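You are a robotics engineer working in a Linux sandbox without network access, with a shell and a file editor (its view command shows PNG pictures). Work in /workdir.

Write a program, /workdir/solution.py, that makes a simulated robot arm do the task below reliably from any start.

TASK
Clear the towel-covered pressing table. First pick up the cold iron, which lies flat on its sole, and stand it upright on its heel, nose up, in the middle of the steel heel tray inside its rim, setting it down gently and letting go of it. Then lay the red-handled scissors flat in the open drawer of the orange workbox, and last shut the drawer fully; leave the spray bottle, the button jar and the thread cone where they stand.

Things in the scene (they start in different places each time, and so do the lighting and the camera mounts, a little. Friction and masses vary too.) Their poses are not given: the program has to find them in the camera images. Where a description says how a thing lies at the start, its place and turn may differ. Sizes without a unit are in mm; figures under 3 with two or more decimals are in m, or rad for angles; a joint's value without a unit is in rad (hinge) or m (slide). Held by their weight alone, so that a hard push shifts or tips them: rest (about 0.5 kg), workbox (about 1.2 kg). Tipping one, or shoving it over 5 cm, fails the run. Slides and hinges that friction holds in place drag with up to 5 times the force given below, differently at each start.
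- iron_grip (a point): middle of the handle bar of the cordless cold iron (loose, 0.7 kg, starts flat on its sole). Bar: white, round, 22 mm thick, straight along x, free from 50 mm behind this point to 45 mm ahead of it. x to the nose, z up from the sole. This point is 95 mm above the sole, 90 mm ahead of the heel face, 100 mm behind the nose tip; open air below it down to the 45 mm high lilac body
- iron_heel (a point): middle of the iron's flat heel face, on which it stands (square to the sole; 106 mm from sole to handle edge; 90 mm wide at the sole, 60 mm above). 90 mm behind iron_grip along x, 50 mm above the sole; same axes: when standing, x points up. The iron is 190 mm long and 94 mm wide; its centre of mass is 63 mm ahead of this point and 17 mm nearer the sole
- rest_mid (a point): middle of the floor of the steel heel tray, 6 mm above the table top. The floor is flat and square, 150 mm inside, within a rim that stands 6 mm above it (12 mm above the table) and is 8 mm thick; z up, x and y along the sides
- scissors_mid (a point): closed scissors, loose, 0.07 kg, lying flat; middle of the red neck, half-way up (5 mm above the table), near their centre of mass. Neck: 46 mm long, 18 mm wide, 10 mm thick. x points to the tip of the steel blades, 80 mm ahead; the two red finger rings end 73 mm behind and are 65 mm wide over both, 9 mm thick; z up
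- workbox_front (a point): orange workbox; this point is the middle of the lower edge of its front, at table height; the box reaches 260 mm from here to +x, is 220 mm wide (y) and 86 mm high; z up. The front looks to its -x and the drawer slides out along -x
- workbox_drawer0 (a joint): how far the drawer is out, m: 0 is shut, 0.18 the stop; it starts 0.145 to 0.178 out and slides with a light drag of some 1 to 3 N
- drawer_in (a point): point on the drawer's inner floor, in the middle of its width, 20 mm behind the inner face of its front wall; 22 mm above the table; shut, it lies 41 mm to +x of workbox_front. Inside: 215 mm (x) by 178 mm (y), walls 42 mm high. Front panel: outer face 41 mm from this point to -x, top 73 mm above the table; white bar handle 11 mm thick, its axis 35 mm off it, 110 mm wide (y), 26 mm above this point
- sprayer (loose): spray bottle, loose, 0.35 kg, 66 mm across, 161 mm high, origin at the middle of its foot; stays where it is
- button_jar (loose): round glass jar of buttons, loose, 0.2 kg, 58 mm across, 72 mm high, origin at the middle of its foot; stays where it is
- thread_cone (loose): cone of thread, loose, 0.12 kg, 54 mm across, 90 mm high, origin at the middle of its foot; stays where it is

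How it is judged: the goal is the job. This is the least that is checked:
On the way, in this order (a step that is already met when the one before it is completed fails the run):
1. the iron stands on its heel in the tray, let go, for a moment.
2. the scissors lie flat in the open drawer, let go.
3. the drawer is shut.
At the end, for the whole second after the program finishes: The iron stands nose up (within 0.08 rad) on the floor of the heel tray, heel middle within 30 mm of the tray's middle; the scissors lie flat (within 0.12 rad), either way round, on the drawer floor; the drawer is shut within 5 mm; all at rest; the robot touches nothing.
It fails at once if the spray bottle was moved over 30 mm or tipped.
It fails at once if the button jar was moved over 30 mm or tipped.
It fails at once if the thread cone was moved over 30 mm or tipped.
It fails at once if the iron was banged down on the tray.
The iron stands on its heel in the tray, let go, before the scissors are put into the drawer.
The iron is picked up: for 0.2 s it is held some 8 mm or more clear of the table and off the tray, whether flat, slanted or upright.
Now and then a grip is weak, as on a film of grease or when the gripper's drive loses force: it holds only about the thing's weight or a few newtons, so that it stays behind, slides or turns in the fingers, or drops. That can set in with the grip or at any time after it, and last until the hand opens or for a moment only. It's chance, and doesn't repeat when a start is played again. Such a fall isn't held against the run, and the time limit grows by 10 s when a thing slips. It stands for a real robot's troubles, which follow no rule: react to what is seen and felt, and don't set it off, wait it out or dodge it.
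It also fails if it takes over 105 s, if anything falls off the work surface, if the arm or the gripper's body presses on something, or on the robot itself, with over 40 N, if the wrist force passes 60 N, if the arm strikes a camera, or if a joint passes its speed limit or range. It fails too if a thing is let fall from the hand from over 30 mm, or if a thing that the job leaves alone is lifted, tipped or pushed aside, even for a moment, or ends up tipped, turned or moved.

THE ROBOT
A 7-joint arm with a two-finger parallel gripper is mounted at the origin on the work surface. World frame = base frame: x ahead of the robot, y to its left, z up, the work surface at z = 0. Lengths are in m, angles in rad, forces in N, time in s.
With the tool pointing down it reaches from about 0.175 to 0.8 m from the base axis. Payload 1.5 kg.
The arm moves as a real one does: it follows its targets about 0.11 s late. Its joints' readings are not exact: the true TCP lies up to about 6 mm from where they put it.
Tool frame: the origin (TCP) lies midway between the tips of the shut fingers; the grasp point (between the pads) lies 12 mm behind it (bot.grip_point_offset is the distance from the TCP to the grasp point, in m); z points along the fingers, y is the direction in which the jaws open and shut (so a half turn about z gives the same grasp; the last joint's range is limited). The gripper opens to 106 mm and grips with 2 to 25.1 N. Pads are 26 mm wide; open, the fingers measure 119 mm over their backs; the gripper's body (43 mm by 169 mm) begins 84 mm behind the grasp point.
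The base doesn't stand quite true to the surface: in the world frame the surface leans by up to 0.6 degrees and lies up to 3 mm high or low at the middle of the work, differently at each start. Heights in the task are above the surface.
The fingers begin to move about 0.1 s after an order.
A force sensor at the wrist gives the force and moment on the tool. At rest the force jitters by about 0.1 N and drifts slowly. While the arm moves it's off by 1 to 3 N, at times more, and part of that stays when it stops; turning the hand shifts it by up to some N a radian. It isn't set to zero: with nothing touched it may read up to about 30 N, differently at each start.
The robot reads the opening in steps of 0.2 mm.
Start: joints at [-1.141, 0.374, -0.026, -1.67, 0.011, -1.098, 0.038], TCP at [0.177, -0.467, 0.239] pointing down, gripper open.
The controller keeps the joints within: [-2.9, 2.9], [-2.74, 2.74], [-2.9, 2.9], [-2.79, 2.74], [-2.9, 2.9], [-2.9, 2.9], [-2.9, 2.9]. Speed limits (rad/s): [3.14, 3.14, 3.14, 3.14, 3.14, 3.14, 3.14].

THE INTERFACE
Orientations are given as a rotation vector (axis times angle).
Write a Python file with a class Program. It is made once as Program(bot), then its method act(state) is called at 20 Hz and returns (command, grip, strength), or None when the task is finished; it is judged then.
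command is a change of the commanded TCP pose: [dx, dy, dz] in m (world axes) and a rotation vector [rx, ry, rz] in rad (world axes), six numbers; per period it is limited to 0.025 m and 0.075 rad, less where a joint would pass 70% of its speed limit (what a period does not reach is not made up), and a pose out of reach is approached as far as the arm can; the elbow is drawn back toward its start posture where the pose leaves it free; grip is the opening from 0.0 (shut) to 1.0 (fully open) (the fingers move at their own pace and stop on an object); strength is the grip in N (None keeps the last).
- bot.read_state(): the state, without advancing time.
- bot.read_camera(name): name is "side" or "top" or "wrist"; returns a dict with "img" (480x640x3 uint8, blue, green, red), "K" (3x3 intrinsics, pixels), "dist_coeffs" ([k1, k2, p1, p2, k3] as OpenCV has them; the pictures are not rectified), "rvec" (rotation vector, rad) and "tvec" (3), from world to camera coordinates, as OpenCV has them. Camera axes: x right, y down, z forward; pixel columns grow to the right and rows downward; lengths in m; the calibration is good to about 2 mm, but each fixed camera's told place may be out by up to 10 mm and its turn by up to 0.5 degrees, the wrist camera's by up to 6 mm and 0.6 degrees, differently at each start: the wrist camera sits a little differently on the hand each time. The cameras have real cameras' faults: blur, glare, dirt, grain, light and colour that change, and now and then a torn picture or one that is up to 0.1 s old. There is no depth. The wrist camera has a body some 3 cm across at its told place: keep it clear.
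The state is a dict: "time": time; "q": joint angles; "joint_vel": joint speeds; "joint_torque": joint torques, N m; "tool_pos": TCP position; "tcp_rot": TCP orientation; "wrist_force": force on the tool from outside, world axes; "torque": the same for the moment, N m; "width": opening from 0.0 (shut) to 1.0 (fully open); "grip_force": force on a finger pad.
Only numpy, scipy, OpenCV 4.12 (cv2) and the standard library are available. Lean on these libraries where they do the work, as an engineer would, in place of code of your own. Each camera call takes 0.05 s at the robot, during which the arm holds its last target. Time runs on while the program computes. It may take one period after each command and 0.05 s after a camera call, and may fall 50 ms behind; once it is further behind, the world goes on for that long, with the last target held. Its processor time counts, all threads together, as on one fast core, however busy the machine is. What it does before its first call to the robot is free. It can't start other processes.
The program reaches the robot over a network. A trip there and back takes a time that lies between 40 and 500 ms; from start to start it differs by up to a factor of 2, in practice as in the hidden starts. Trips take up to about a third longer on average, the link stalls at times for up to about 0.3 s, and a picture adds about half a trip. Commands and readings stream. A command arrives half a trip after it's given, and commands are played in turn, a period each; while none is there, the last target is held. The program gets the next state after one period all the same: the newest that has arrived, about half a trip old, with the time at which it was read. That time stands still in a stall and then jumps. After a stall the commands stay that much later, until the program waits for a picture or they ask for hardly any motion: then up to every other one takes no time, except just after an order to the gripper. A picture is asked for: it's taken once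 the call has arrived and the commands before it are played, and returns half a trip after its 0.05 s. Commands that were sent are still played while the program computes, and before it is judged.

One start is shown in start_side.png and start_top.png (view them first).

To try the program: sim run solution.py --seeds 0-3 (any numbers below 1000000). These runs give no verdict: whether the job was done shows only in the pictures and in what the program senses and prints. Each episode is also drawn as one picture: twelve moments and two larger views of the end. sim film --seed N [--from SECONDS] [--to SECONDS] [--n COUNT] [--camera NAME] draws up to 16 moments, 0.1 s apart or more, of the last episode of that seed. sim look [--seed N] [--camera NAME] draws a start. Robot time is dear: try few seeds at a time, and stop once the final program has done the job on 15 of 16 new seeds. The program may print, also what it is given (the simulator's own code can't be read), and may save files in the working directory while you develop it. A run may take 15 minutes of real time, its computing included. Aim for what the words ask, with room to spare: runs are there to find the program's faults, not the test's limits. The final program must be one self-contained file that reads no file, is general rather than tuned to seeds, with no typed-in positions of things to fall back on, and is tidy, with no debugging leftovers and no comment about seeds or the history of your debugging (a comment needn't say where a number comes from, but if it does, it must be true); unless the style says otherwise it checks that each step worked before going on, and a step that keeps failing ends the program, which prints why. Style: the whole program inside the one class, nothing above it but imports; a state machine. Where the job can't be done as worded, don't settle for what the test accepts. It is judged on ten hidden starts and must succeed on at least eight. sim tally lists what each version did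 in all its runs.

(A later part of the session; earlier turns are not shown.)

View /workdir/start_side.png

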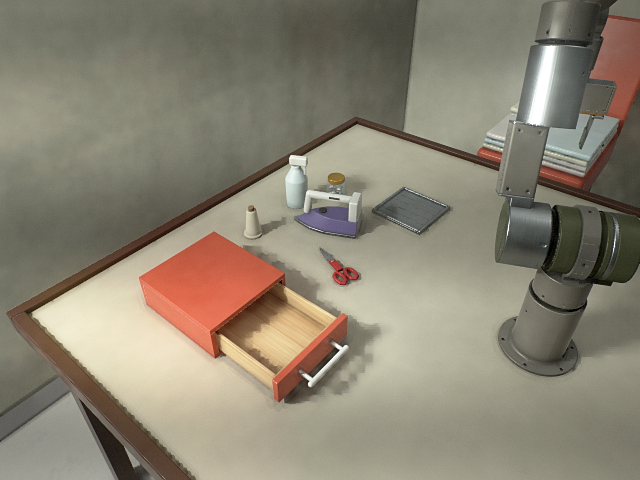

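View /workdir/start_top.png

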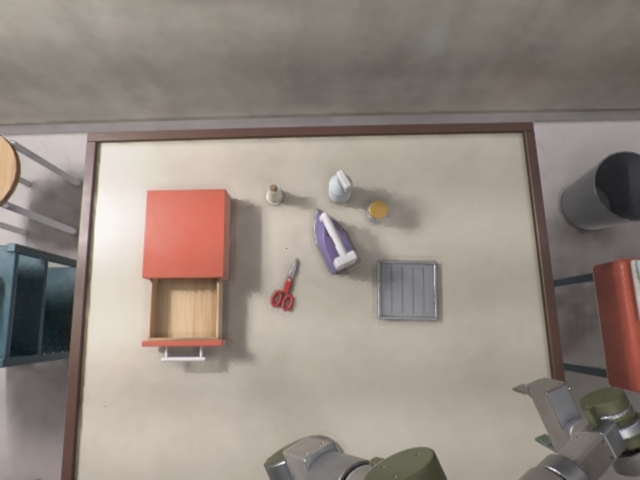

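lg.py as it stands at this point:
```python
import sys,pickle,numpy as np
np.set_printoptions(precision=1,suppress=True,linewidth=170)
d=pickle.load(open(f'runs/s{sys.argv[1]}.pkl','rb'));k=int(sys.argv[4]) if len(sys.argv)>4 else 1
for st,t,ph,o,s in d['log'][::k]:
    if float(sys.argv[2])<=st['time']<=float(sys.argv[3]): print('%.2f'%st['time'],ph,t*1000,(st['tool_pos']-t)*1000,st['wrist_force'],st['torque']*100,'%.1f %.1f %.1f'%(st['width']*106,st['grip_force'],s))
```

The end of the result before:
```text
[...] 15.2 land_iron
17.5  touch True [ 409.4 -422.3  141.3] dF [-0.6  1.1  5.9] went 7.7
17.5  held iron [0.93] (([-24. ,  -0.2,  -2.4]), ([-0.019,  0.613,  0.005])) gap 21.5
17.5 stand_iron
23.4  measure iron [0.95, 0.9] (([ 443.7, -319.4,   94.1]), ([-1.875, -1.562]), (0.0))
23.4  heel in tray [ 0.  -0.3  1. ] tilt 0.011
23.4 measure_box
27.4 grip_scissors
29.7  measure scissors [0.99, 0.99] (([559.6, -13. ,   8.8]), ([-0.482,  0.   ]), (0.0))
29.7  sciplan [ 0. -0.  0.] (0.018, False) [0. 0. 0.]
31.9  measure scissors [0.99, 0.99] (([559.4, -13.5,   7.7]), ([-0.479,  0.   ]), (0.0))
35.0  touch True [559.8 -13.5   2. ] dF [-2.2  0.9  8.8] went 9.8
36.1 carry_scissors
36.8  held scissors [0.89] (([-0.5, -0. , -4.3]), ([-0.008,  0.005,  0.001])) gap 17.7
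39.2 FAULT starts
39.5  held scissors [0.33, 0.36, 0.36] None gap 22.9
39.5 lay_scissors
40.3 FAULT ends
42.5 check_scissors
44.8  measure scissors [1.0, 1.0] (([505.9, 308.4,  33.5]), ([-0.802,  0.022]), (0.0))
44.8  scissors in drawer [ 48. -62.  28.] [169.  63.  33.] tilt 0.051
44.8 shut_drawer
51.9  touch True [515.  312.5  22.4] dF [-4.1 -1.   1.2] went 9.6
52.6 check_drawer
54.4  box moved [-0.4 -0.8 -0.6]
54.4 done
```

```bash
cd /workdir && awk 'length>118{print FILENAME": "FNR": "length}' solution.py; python3 - <<'E'
import ast,re
s=open('solution.py').read();t=ast.parse(s)
print([type(n).__name__ for n in t.body])
c=t.body[-1]
for n in c.body:
    names=[n.name] if isinstance(n,ast.FunctionDef) else [x.id for x in getattr(n,'targets',[])]
    for m in names:
        if len(re.findall(r'\b'+m+r'\b',s))<2: print('unused',m)
for a in set(re.findall(r'self\.(\w+)',s)):
    if len(re.findall(r'\b'+a+r'\b',s))<2: print('attr',a)
for f in ast.walk(c):
    if isinstance(f,ast.FunctionDef):
        st={n.id for n in ast.walk(f) if isinstance(n,ast.Name) and isinstance(n.ctx,ast.Store)}|{a.arg for a in f.args.args}
        ld={n.id for n in ast.walk(f) if isinstance(n,ast.Name) and isinstance(n.ctx,ast.Load)}
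        if st-ld-{'_','self'}: print(f.name,st-ld)
E
grep -n "#" solution.py | grep -v -- "# ---"; sim run solution.py --seeds 200-203
```

```text
['ImportFrom', 'ImportFrom', 'ImportFrom', 'Import', 'Import', 'ImportFrom', 'ImportFrom', 'ImportFrom', 'ClassDef']
unused __init__
unused act
24:    TRAVEL_HEIGHT = 0.23     # fingertips pass over the standing iron and the spray bottle
25:    BUMP_FORCE = 22.0        # any move stops at this change of force
26:    MAX_TRIES = 5            # entries into one state
27:    FAINT_EDGE = 0.015       # colour change per pixel that only just counts as a border
28:    GOOD_MATCH = 0.40        # least match of an outline in the fixed cameras
29:    GOOD_FIT = 0.5           # share of an outline that has to lie on borders
30:    CARRY_CLEARANCE = 0.028  # under the iron: above the tray's rim and the scissors
31:    # The pads hold the round bar almost like a pin: not level or upright against the iron's
32:    # weight. So the iron is gripped near the front of the bar, carried at the slant at which it
33:    # hangs, and rolled to and from that slant on the edge between sole and heel.
34:    PIN = np.array([0.031, 0, 0])  # the grip on the bar, from iron_grip
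35:    BAR_DEPTH = 0.020        # bar's axis behind the fingertips
37:    HANGING = -0.75          # pitch with the centre of mass below the grip
38:    LANDING = -0.90          # pitch with the heel edge below the grip
44:    # Ways to grip the scissors (x, y, turn of the jaws, width): the neck; then, only to pull
45:    # them from under the drawer, both rings, either ring lengthwise, and the blades.
55:        self.forces, self.trail = deque(maxlen=5), deque(maxlen=5)  # the latest readings
56:        self.unloaded = np.asarray(self.state["wrist_force"], float)  # force with an empty hand
65:        self.held = None        # pose of the carried thing in the tool frame
66:        self.plan = None        # how the iron gets to the tray
127:        # The jar's lid, the spray bottle's belly and the cone's tip.
297:            self.strength = 3.0  # lets the floor turn them level
866:        iron = [  # origin at iron_grip
873:        scissors = [self.block((-22, 20.6), (-8.2, 8.2), (-5, 5), 1)]  # origin at scissors_mid
877:        tray = [self.block((-82, 82), (-82, 82), (-6, 6), 1)]  # origin at rest_mid
878:        case = [self.block((13, 260), (-110, 110), (78, 86), 1),  # origin at workbox_front
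883:        drawer = [self.block((0, 13), (-106, 106), (8, 73), 1),  # origin below the panel's face
933:            # Close up, the tray's shiny rim has colour fringes, which blurring cancels.
seed 200: ran (64.58 s, 1.87 s of it while the program computed)
  peaks (forces smoothed over 0.04 s; joint_speed as a share of its limit): {'wrist_N': 22.54, 'joint_speed': 0.44}
  printed:
    Done after 62.4 s.
seed 201: ran (67.75 s, 1.76 s of it while the program computed)
  peaks (forces smoothed over 0.04 s; joint_speed as a share of its limit): {'wrist_N': 19.78, 'joint_speed': 0.32}
  printed:
    Done after 65.3 s.
seed 202: ran (64.19 s, 1.57 s of it while the program computed)
  peaks (forces smoothed over 0.04 s; joint_speed as a share of its limit): {'wrist_N': 15.54, 'joint_speed': 0.33}
  printed:
    Done after 62.0 s.
seed 203: ran (78.33 s, 1.74 s of it while the program computed)
  peaks (forces smoothed over 0.04 s; joint_speed as a share of its limit): {'wrist_N': 24.59, 'joint_speed': 0.5}
  printed:
    Done after 76.0 s.
seed 200 drawn, picture: /workdir/pics/film_74_200.png
seed 201 drawn, picture: /workdir/pics/film_74_201.png
seed 202 drawn, picture: /workdir/pics/film_74_202.png
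seed 203 drawn, picture: /workdir/pics/film_74_203.png
4 run
```

```bash
cd /workdir && cat > ends.py <<'E'
import sys,glob,cv2,numpy as np,os
rows=[]
for s in sys.argv[1:]:
    f=max(glob.glob(f'pics/film_*_{s}.png'),key=os.path.getmtime);im=cv2.imread(f)
    a=cv2.resize(im[0:225,0:300],(400,300));b=cv2.resize(im[450:675,300:600],(400,300));c=cv2.resize(im[450:675,600:900],(400,300))
    e=cv2.resize(im[675:],(800,300),interpolation=cv2.INTER_AREA)
    r=np.hstack([a,b,c,e]);cv2.putText(r,s,(330,25),0,.9,(0,255,255),2);rows.append(r)
cv2.imwrite('m.png',np.vstack(rows))
E
python3 ends.py 200 201 202 203
```

View /workdir/m.png

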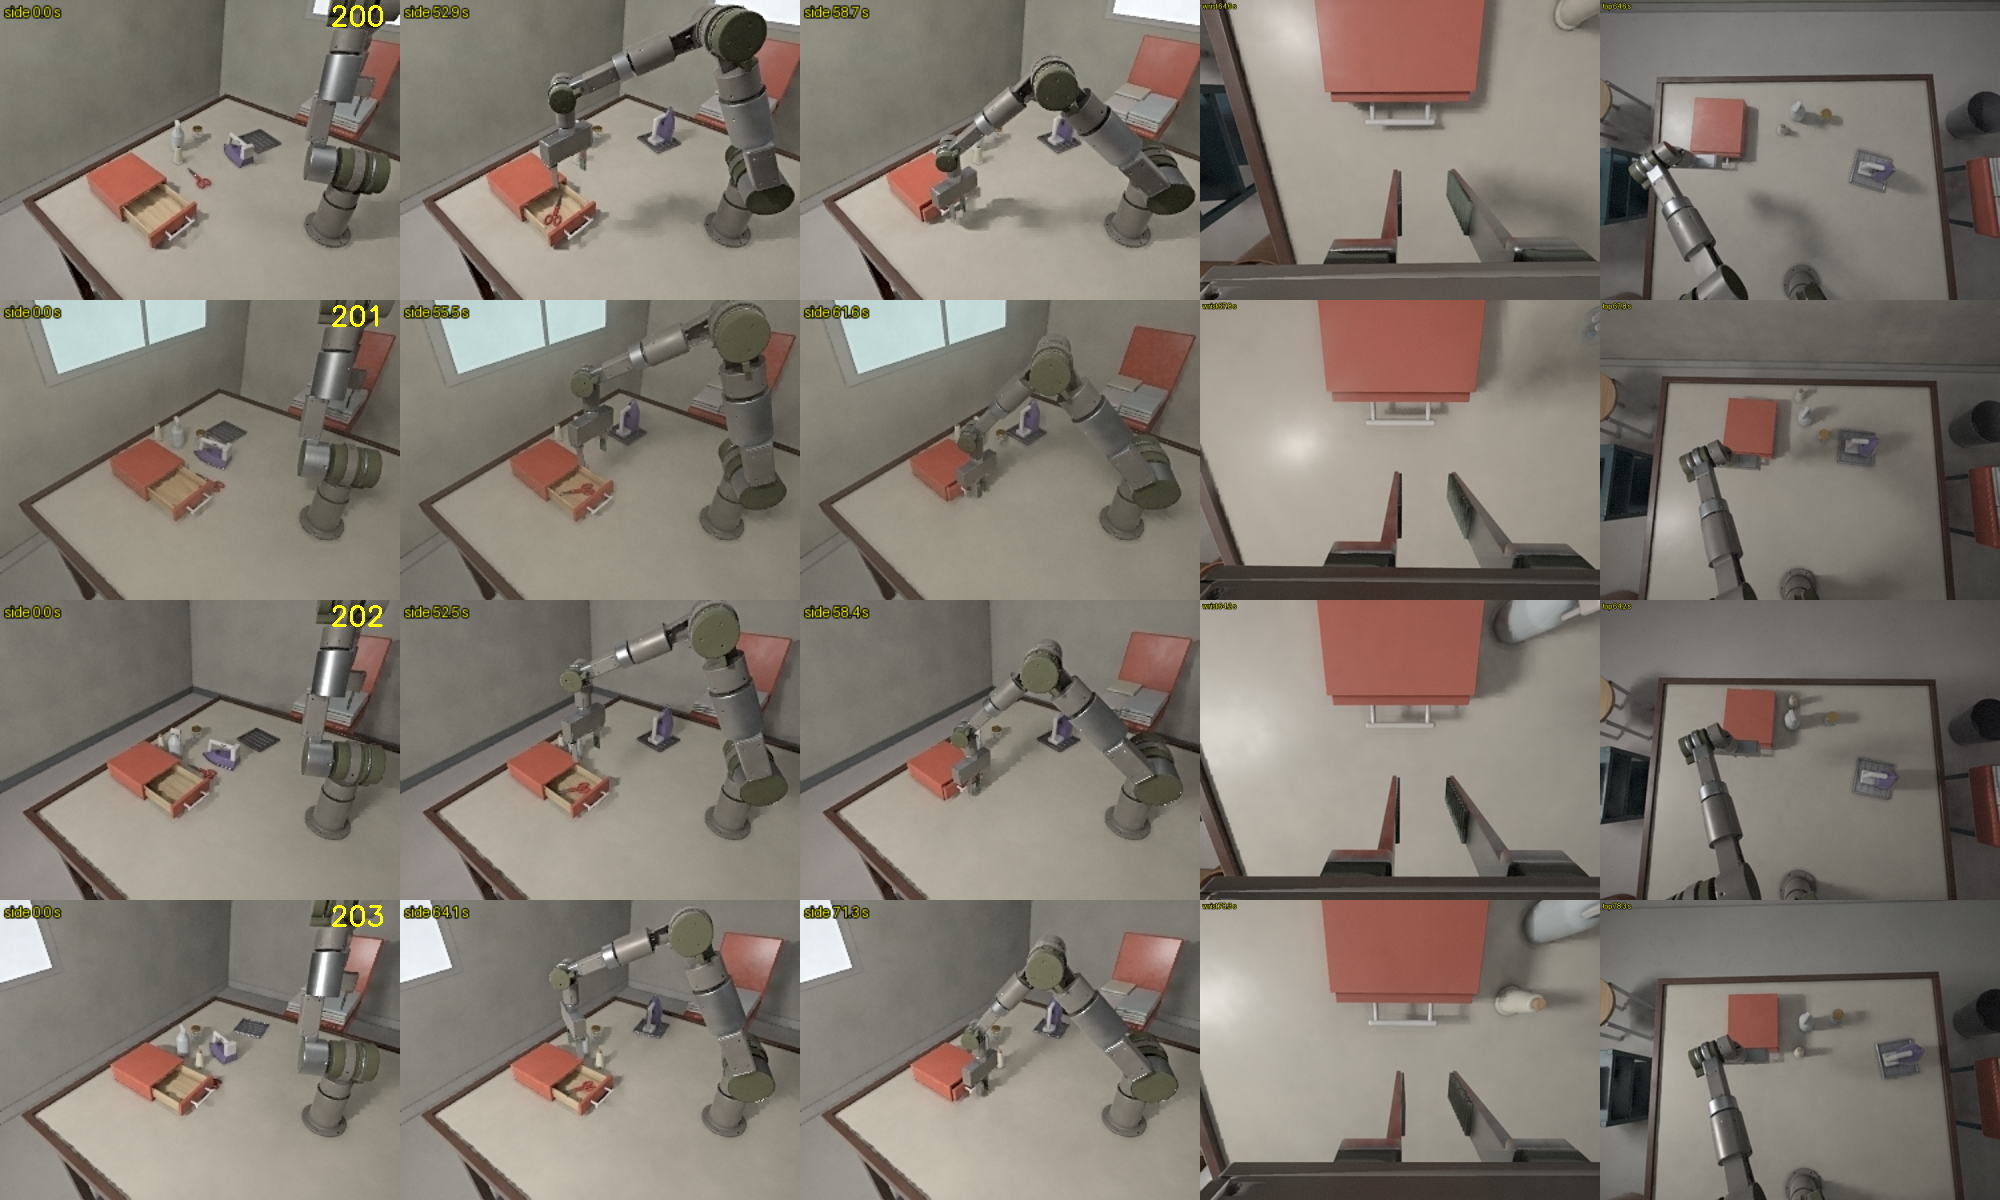

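```bash
cd /workdir && python3 - <<'E'
import pickle,numpy as np
for s in (147,162,163,164,137,34):
    d=pickle.load(open(f'runs/s{s}.pkl','rb'));z=np.array(d['log'][3][0]['wrist_force']);pk={}
    for l in d['log']:
        f=np.linalg.norm(l[0]['wrist_force']-z)
        if f>pk.get(l[2],(0,))[0]: pk[l[2]]=(round(float(f),1),round(l[0]['time'],1))
    print(s,{k:v for k,v in pk.items() if v[0]>8})
E
python3 lg.py 162 40.3 42.2 | cut -c1-100
```

```text
147 {'carry_iron': (8.8, 16.9), 'grip_scissors': (15.3, 44.6), 'shut_drawer': (8.8, 65.2)}
162 {'lift_iron': (8.1, 14.0), 'carry_iron': (9.1, 16.4), 'grip_scissors': (20.3, 41.9), 'shut_drawer': (9.9, 76.3)}
163 {'lift_iron': (9.7, 34.0), 'carry_iron': (9.6, 35.9), 'land_iron': (8.8, 37.6), 'grip_scissors': (11.0, 58.3), 'shut_drawer': (9.7, 77.7)}
164 {'carry_iron': (8.6, 14.1), 'grip_scissors': (14.3, 35.0), 'shut_drawer': (9.2, 51.9)}
137 {'grip_scissors': (23.8, 40.6), 'shut_drawer': (11.2, 72.7)}
34 {'lift_iron': (8.7, 14.0), 'carry_iron': (9.5, 18.0), 'grip_scissors': (20.2, 41.5), 'shut_drawer': (8.5, 75.5)}
40.35 grip_scissors [ 477.3 -213.5    6.1] [-0.1  0.1  2.7] [-2.2  8.5  1.1] [31.   7.4  2.5] 34.9 0
40.41 grip_scissors [ 477.3 -213.5    5.7] [-0.   0.1  3.1] [-2.4  8.4  1.2] [30.9  6.9  3.6] 34.9 0
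40.44 grip_scissors [ 477.3 -213.5    5.2] [0.  0.1 3.5] [-2.3  8.9  1. ] [32.7  7.1  2.8] 34.9 0.0 
40.50 grip_scissors [ 477.3 -213.5    4.8] [0.2 0.  3.8] [-2.4  8.7  0.7] [32.3  7.8  2.9] 34.9 0.0 
40.55 grip_scissors [ 477.3 -213.5    4.3] [ 0.4 -0.1  4.1] [-1.9  8.7  1.1] [31.9  7.2  3. ] 34.9 0
40.61 grip_scissors [ 477.3 -213.5    3.9] [ 0.4 -0.1  4. ] [-2.1  8.6  0.8] [30.7  7.2  4.5] 34.9 0
40.66 grip_scissors [ 477.3 -213.5    3.4] [0.3 0.  3.9] [-2.4  8.4  0.9] [31.3  7.4  1.9] 34.9 0.0 
40.70 grip_scissors [ 477.3 -213.5    3. ] [0.2 0.  3.9] [-2.2  8.7  0.7] [31.2  7.1  2.2] 34.9 0.0 
40.73 grip_scissors [ 477.3 -213.5    2.5] [0.2 0.  4. ] [-2.2  8.4  1. ] [31.9  7.9  2.4] 34.9 0.0 
40.80 grip_scissors [ 477.3 -213.5    2.1] [0.2 0.  3.8] [-2.2  8.7  1. ] [31.8  8.   2.6] 34.9 0.0 
40.85 grip_scissors [ 477.3 -213.5    1.6] [0.2 0.1 3.7] [-2.6  8.4  0.7] [31.9  7.4  3.2] 34.9 0.0 
40.91 grip_scissors [ 477.3 -213.5    1.2] [0.2 0.1 3.6] [-2.5  8.4  0.9] [31.3  8.3  2.3] 34.9 0.0 
40.94 grip_scissors [ 477.3 -213.5    0.7] [0.2 0.1 3.8] [-2.4  8.4  0.9] [31.2  7.7  2.7] 34.9 0.0 
40.98 grip_scissors [ 477.3 -213.5    0.3] [0.1 0.  3.8] [-2.6  8.3  1.2] [30.2  7.5  2.6] 34.9 0.0 
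41.04 grip_scissors [ 477.3 -213.5   -0.2] [0.1 0.1 3.7] [-2.2  8.   0.8] [29.2  7.2  2.3] 34.9 0.0 
41.10 grip_scissors [ 477.3 -213.5   -0.6] [0.2 0.1 3.7] [-2.1  8.2  1. ] [31.1  8.   3. ] 34.9 0.0 
41.13 grip_scissors [ 477.3 -213.5   -1.1] [0.1 0.1 3.8] [-2.3  8.7  0.7] [31.3  7.8  3.4] 34.9 0.0 
41.20 grip_scissors [ 477.3 -213.5   -1.5] [0.1 0.1 3.7] [-2.6  8.6  0.9] [31.9  8.5  3.2] 34.9 0.0 
41.20 grip_scissors [ 477.3 -213.5   -2. ] [0.1 0.1 4.1] [-2.6  8.6  0.9] [31.9  8.5  3.2] 34.9 0.0 
41.31 grip_scissors [ 477.3 -213.5   -2.4] [0.1 0.1 3.6] [-2.1  9.   1. ] [30.9  7.9  2.8] 34.9 0.0 
41.35 grip_scissors [ 477.3 -213.5   -2.9] [0.1 0.1 3.6] [-2.2  8.7  1.1] [31.7  8.9  3. ] 34.9 0.0 
41.40 grip_scissors [ 477.3 -213.5   -3.3] [0.1 0.1 3.6] [-2.4  8.8  1.1] [31.9  8.3  4. ] 34.9 0.0 
41.46 grip_scissors [ 477.3 -213.5   -3.8] [0.1 0.1 3.6] [-2.2  8.6  0.6] [30.5  8.1  2. ] 34.9 0.0 
41.50 grip_scissors [ 477.3 -213.5   -4.2] [0.1 0.1 3.6] [-2.4  8.7  0.9] [31.   9.1  3. ] 34.9 0.0 
41.56 grip_scissors [ 477.3 -213.5   -4.7] [0.2 0.  3.9] [-2.3  8.9  3.2] [39.  15.4  0.8] 34.9 1.2 
41.60 grip_scissors [ 477.3 -213.5   -0.9] [0.2 0.  0.1] [-2.8  9.7  6.8] [48.3 28.9 -0.7] 34.9 3.1 
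41.66 grip_scissors [ 477.3 -213.5   -0.9] [0.2 0.  0.1] [-3.7 10.1  9.3] [62.2 42.3 -0.9] 34.9 4.3 
41.70 grip_scissors [ 477.3 -213.5   -0.9] [ 0.2 -0.   0.1] [-3.9 10.6 12.1] [69.1 48.2 -0.6] 34.9 5
41.75 grip_scissors [ 477.3 -213.5   -0.9] [0.2 0.  0.1] [-4.6 11.1 14.3] [80.9 57.2 -0.7] 34.9 6.7 
41.81 grip_scissors [ 477.3 -213.5   -0.9] [0.2 0.  0. ] [-5.  11.6 17.2] [92.4 67.   0.1] 34.9 8.1 
41.86 grip_scissors [ 477.3 -213.5   -0.8] [ 0.2 -0.  -0.1] [-5.1 12.3 19.5] [102.5  75.9  -0. ] 34.
41.88 grip_scissors [ 477.3 -213.5   -0.6] [ 0.2 -0.  -0.2] [-5.4 12.3 20.4] [107.4  78.9  -0.3] 34.
41.95 grip_scissors [ 477.3 -213.5   -0.4] [ 0.2 -0.  -0.4] [-5.2 11.6 16.6] [93.3 68.2  0.2] 34.9 7
42.01 grip_scissors [ 477.3 -213.5   -0.3] [ 0.3  0.  -0.6] [-3.7 10.6  9.4] [67.5 45.2  0. ] 34.9 4
42.05 grip_scissors [ 477.3 -213.5   -0.1] [ 0.2 -0.  -0.7] [-3.5 10.1  8.1] [57.8 38.2 -0.7] 34.9 3
42.05 grip_scissors [ 477.3 -213.5   -0. ] [ 0.2 -0.  -0.8] [-3.5 10.1  8.1] [57.8 38.2 -0.7] 34.9 3
42.05 grip_scissors [ 477.3 -213.5    0. ] [ 0.2 -0.  -0.9] [-3.5 10.1  8.1] [57.8 38.2 -0.7] 34.9 3
42.05 grip_scissors [ 477.3 -213.5    0.1] [ 0.2 -0.  -0.9] [-3.5 10.1  8.1] [57.8 38.2 -0.7] 34.9 3
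42.05 grip_scissors [ 477.3 -213.5    0.1] [ 0.2 -0.  -0.9] [-3.5 10.1  8.1] [57.8 38.2 -0.7] 34.9 3
```

```bash
cd /workdir && sim run solution.py --seeds 204-209 | grep -v -e drawn -e printed: | sed 's/(forces smoothed.*limit)//'; python3 ends.py 204 205 206 207 208 209
```

View /workdir/m.png

```text
seed 204: ran (79.75 s, 2.44 s of it while the program computed)
  peaks : {'wrist_N': 23.29, 'joint_speed': 0.38}
    Done after 77.4 s.
seed 205: ran (59.43 s, 2.31 s of it while the program computed)
  peaks : {'wrist_N': 11.45, 'joint_speed': 0.44}
    Done after 57.2 s.
seed 206: ran (59.32 s, 2.0 s of it while the program computed)
  peaks : {'wrist_N': 12.0, 'joint_speed': 0.42}
    Done after 57.3 s.
seed 207: ran (65.33 s, 1.64 s of it while the program computed)
  peaks : {'wrist_N': 17.44, 'joint_speed': 0.46}
    Done after 62.9 s.
seed 208: ran (63.93 s, 2.09 s of it while the program computed)
  peaks : {'wrist_N': 11.44, 'joint_speed': 0.4}
    Done after 61.8 s.
seed 209: ran (69.33 s, 1.43 s of it while the program computed)
  peaks : {'wrist_N': 20.11, 'joint_speed': 0.33}
    Done after 67.0 s.
6 run
```

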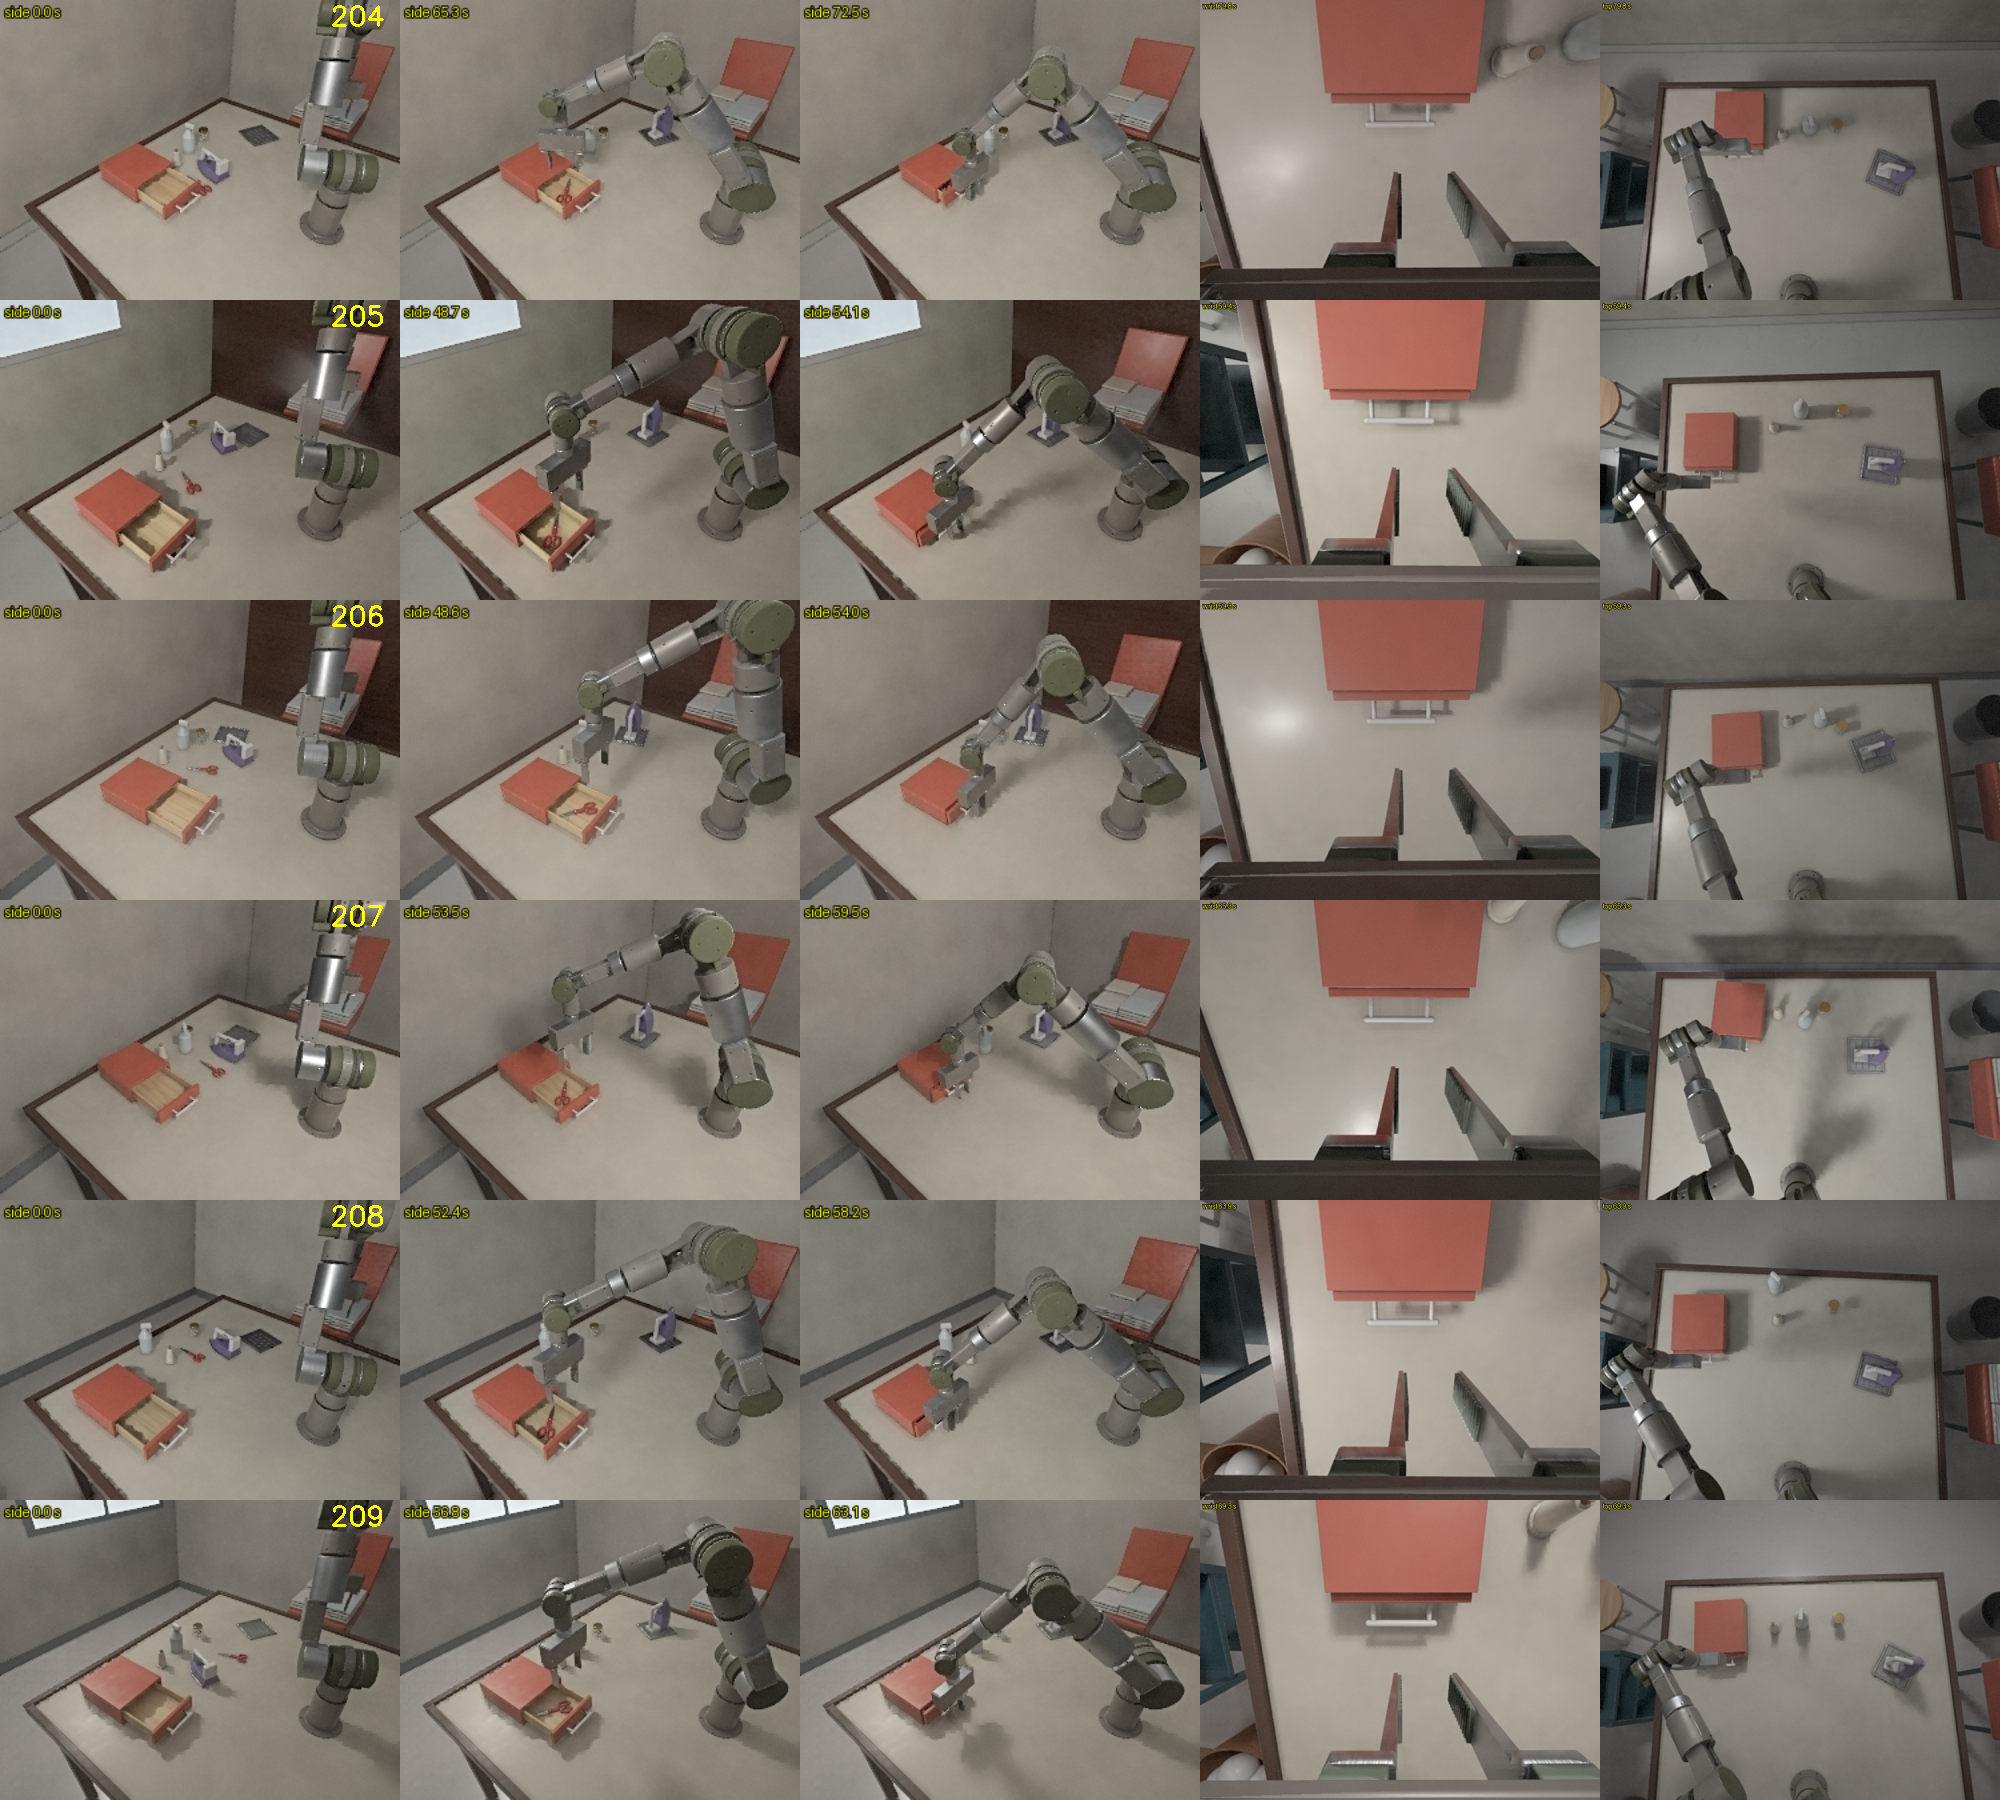

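```bash
cd /workdir && python3 - <<'E'
import cv2,glob,numpy as np
o=[]
for s in (208,209,200):
    im=cv2.imread(sorted(glob.glob(f'pics/film_*_{s}.png'))[-1])[675+100:675+200,160:320];o.append(cv2.resize(im,None,fx=4,fy=4,interpolation=cv2.INTER_CUBIC))
cv2.imwrite('z.png',np.hstack(o))
E
sim run solution.py --seeds 210-215 | grep -v -e drawn -e printed: | sed 's/(forces smoothed.*limit)//'; python3 ends.py 210 211 212 213 214 215; sim tally | tail -7
```

View /workdir/z.png

View /workdir/m.png

```text
seed 210: ran (63.66 s, 1.11 s of it while the program computed)
  peaks : {'wrist_N': 14.7, 'joint_speed': 0.42}
    Done after 61.6 s.
seed 211: ran (64.78 s, 1.42 s of it while the program computed)
  peaks : {'wrist_N': 25.93, 'joint_speed': 0.54}
    Done after 62.5 s.
seed 212: ran (65.83 s, 1.62 s of it while the program computed)
  peaks : {'wrist_N': 15.31, 'joint_speed': 0.44}
    Done after 63.6 s.
seed 213: ran (65.3 s, 1.68 s of it while the program computed)
  peaks : {'wrist_N': 12.13, 'joint_speed': 0.47}
    Done after 63.3 s.
seed 214: ran (64.05 s, 1.65 s of it while the program computed)
  peaks : {'wrist_N': 11.37, 'joint_speed': 0.31}
    Done after 62.1 s.
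seed 215: ran (63.21 s, 1.64 s of it while the program computed)
  peaks : {'wrist_N': 13.63, 'joint_speed': 0.36}
    Done after 61.2 s.
6 run
version 17, dbgf_173.py: 1 runs, on seeds 173; peak wrist force 14 N, highest fall 18 mm, largest shift of a thing to be left alone 0 mm
version 18, dbgf_147.py: 1 runs, on seeds 147; peak wrist force 60 N, highest fall 22 mm, largest shift of a thing to be left alone 0 mm
version 19, dbgf_164.py: 1 runs, on seeds 164; peak wrist force 14 N, highest fall 39 mm, largest shift of a thing to be left alone 0 mm
version 20, dbgf_147.py: 1 runs, on seeds 147; peak wrist force 16 N, highest fall 0 mm, largest shift of a thing to be left alone 0 mm
version 21, dbgf_162.py: 1 runs, on seeds 162; peak wrist force 20 N, highest fall 0 mm, largest shift of a thing to be left alone 0 mm
version 22, dbgf_163.py: 1 runs, on seeds 163; peak wrist force 11 N, highest fall 0 mm, largest shift of a thing to be left alone 0 mm
version 23, solution.py as it stands: 16 runs, on seeds 200-215; peak wrist force 26 N, highest fall 0 mm, largest shift of a thing to be left alone 0 mm
```

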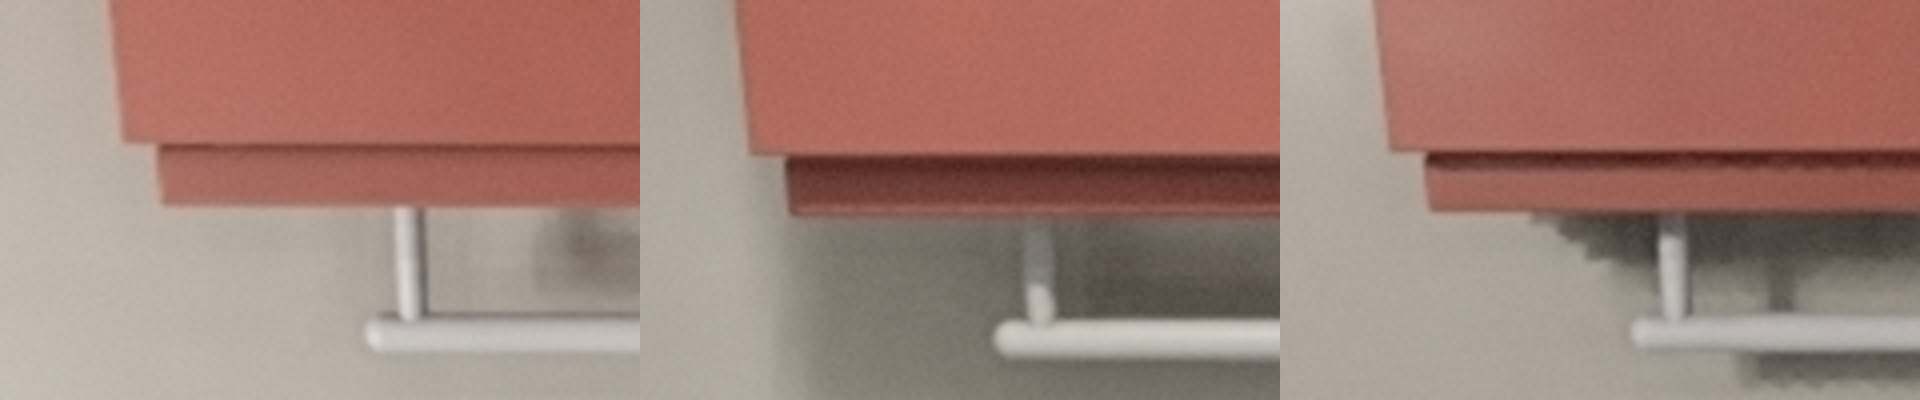

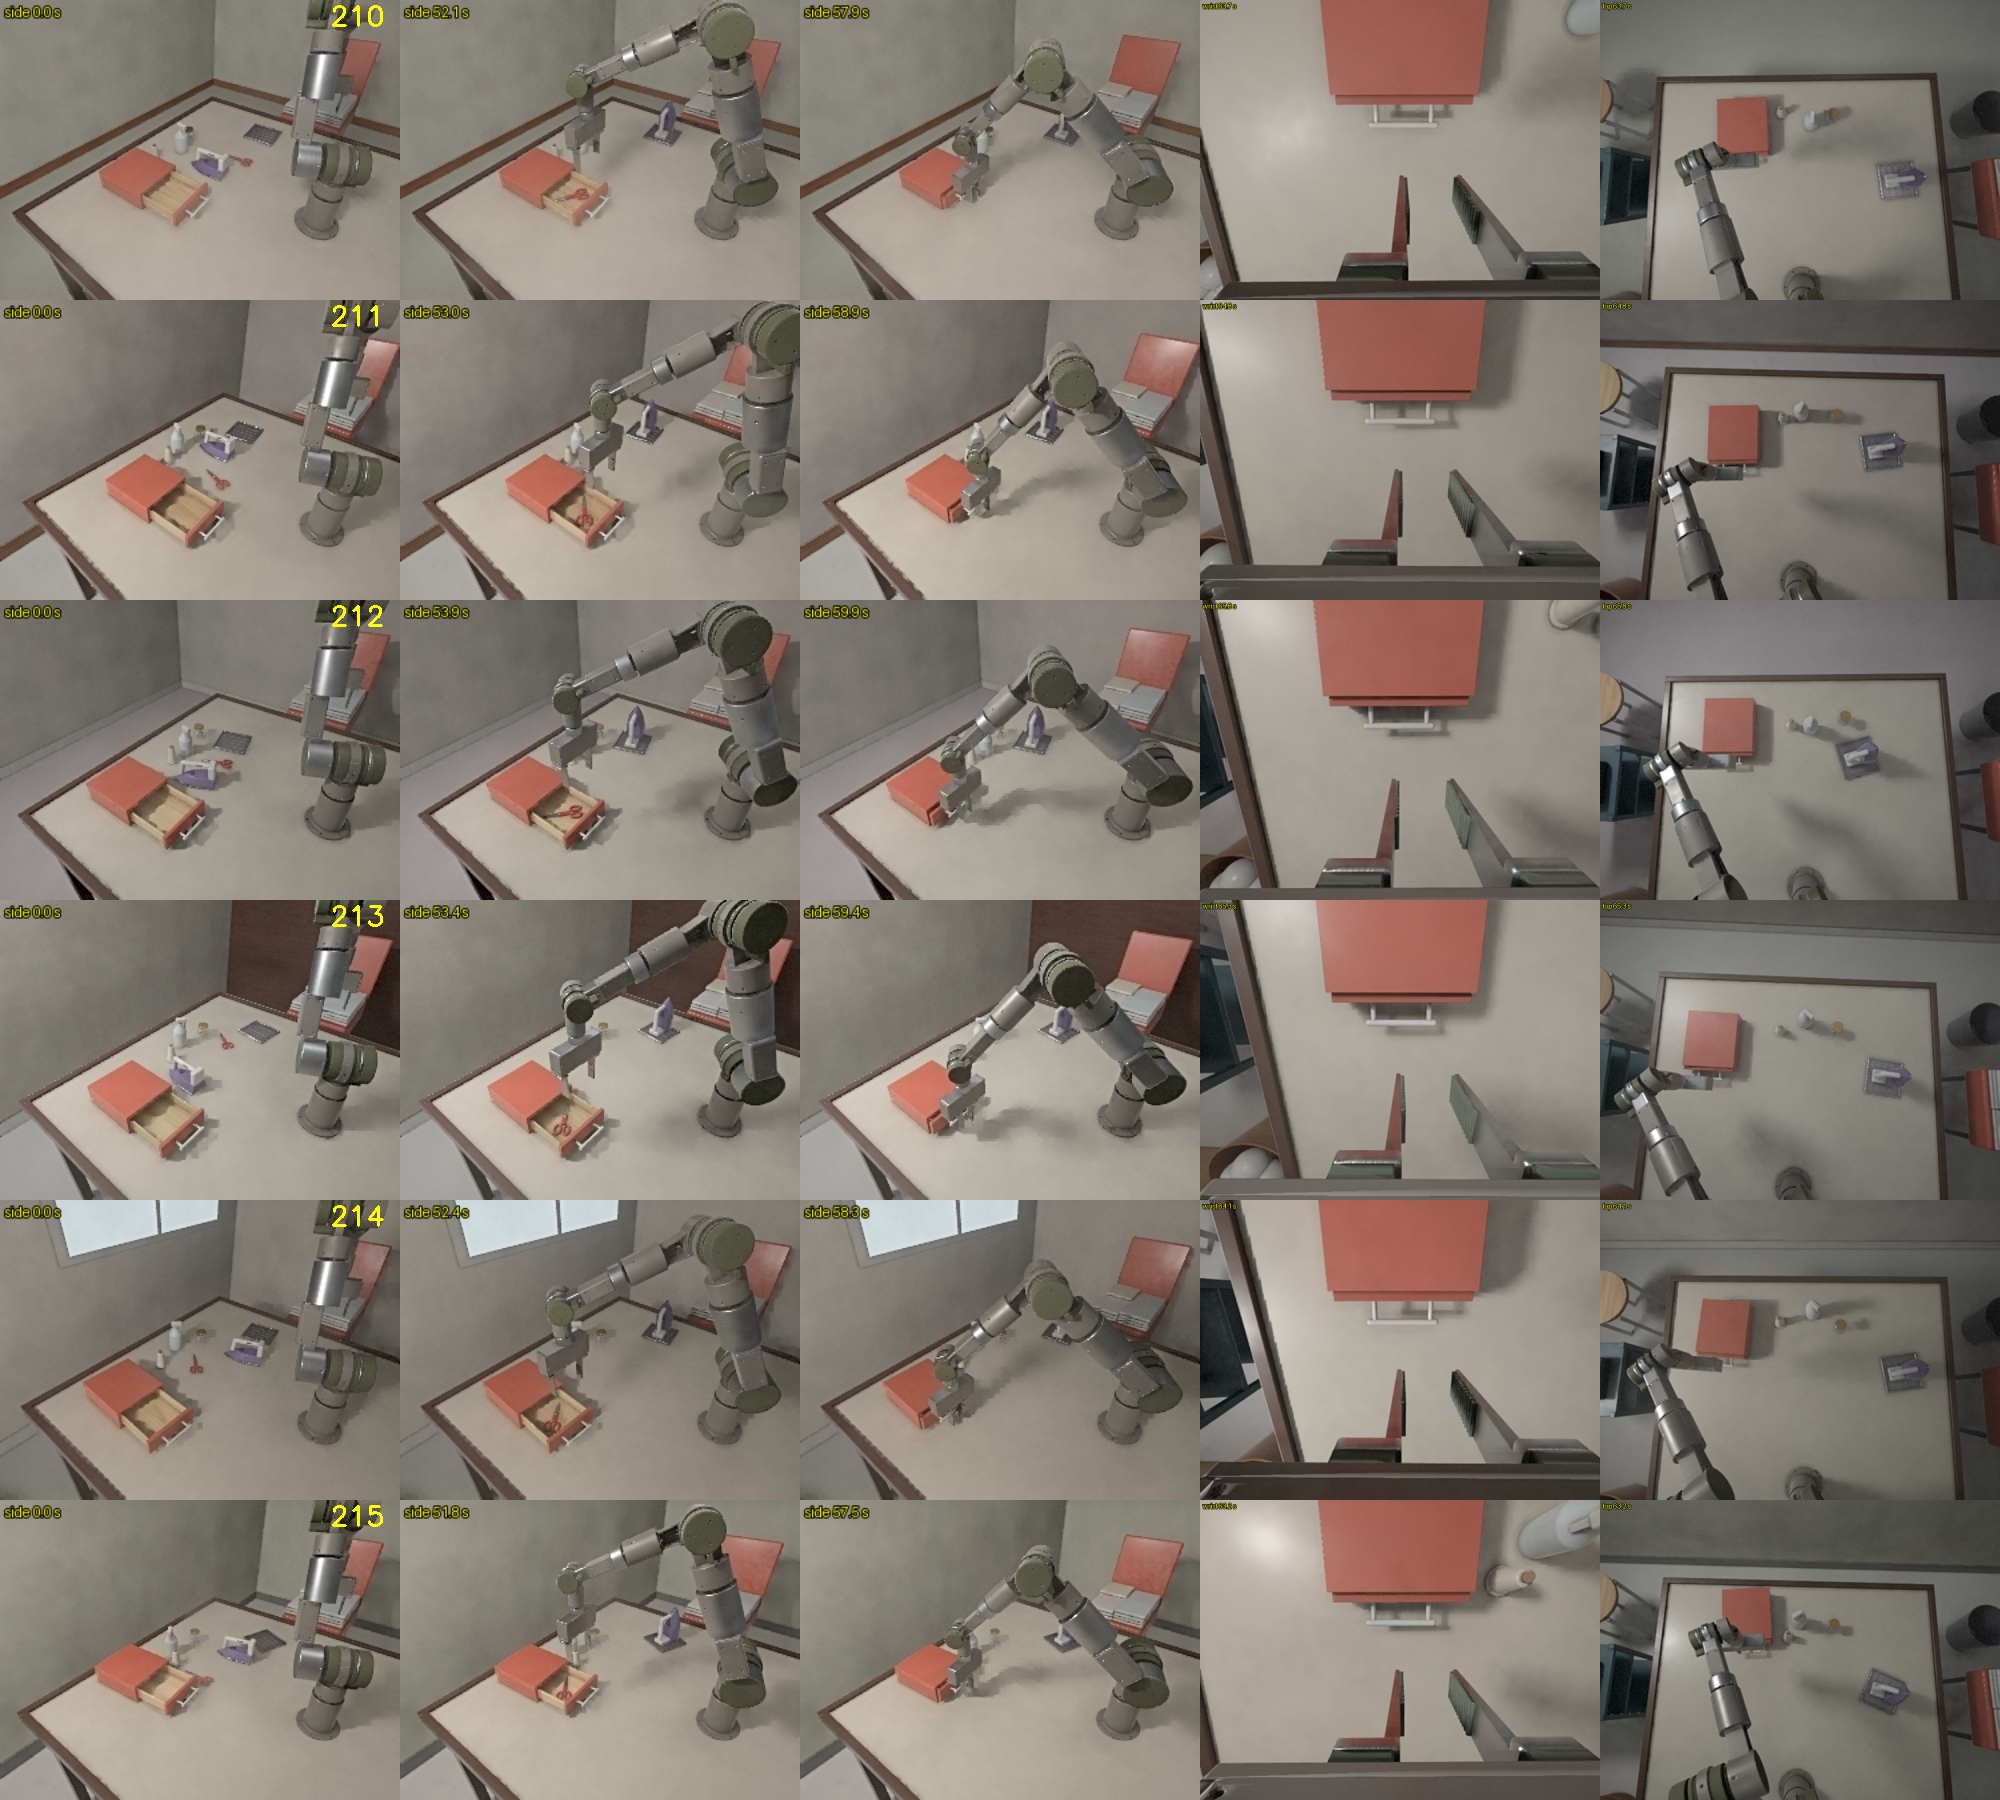

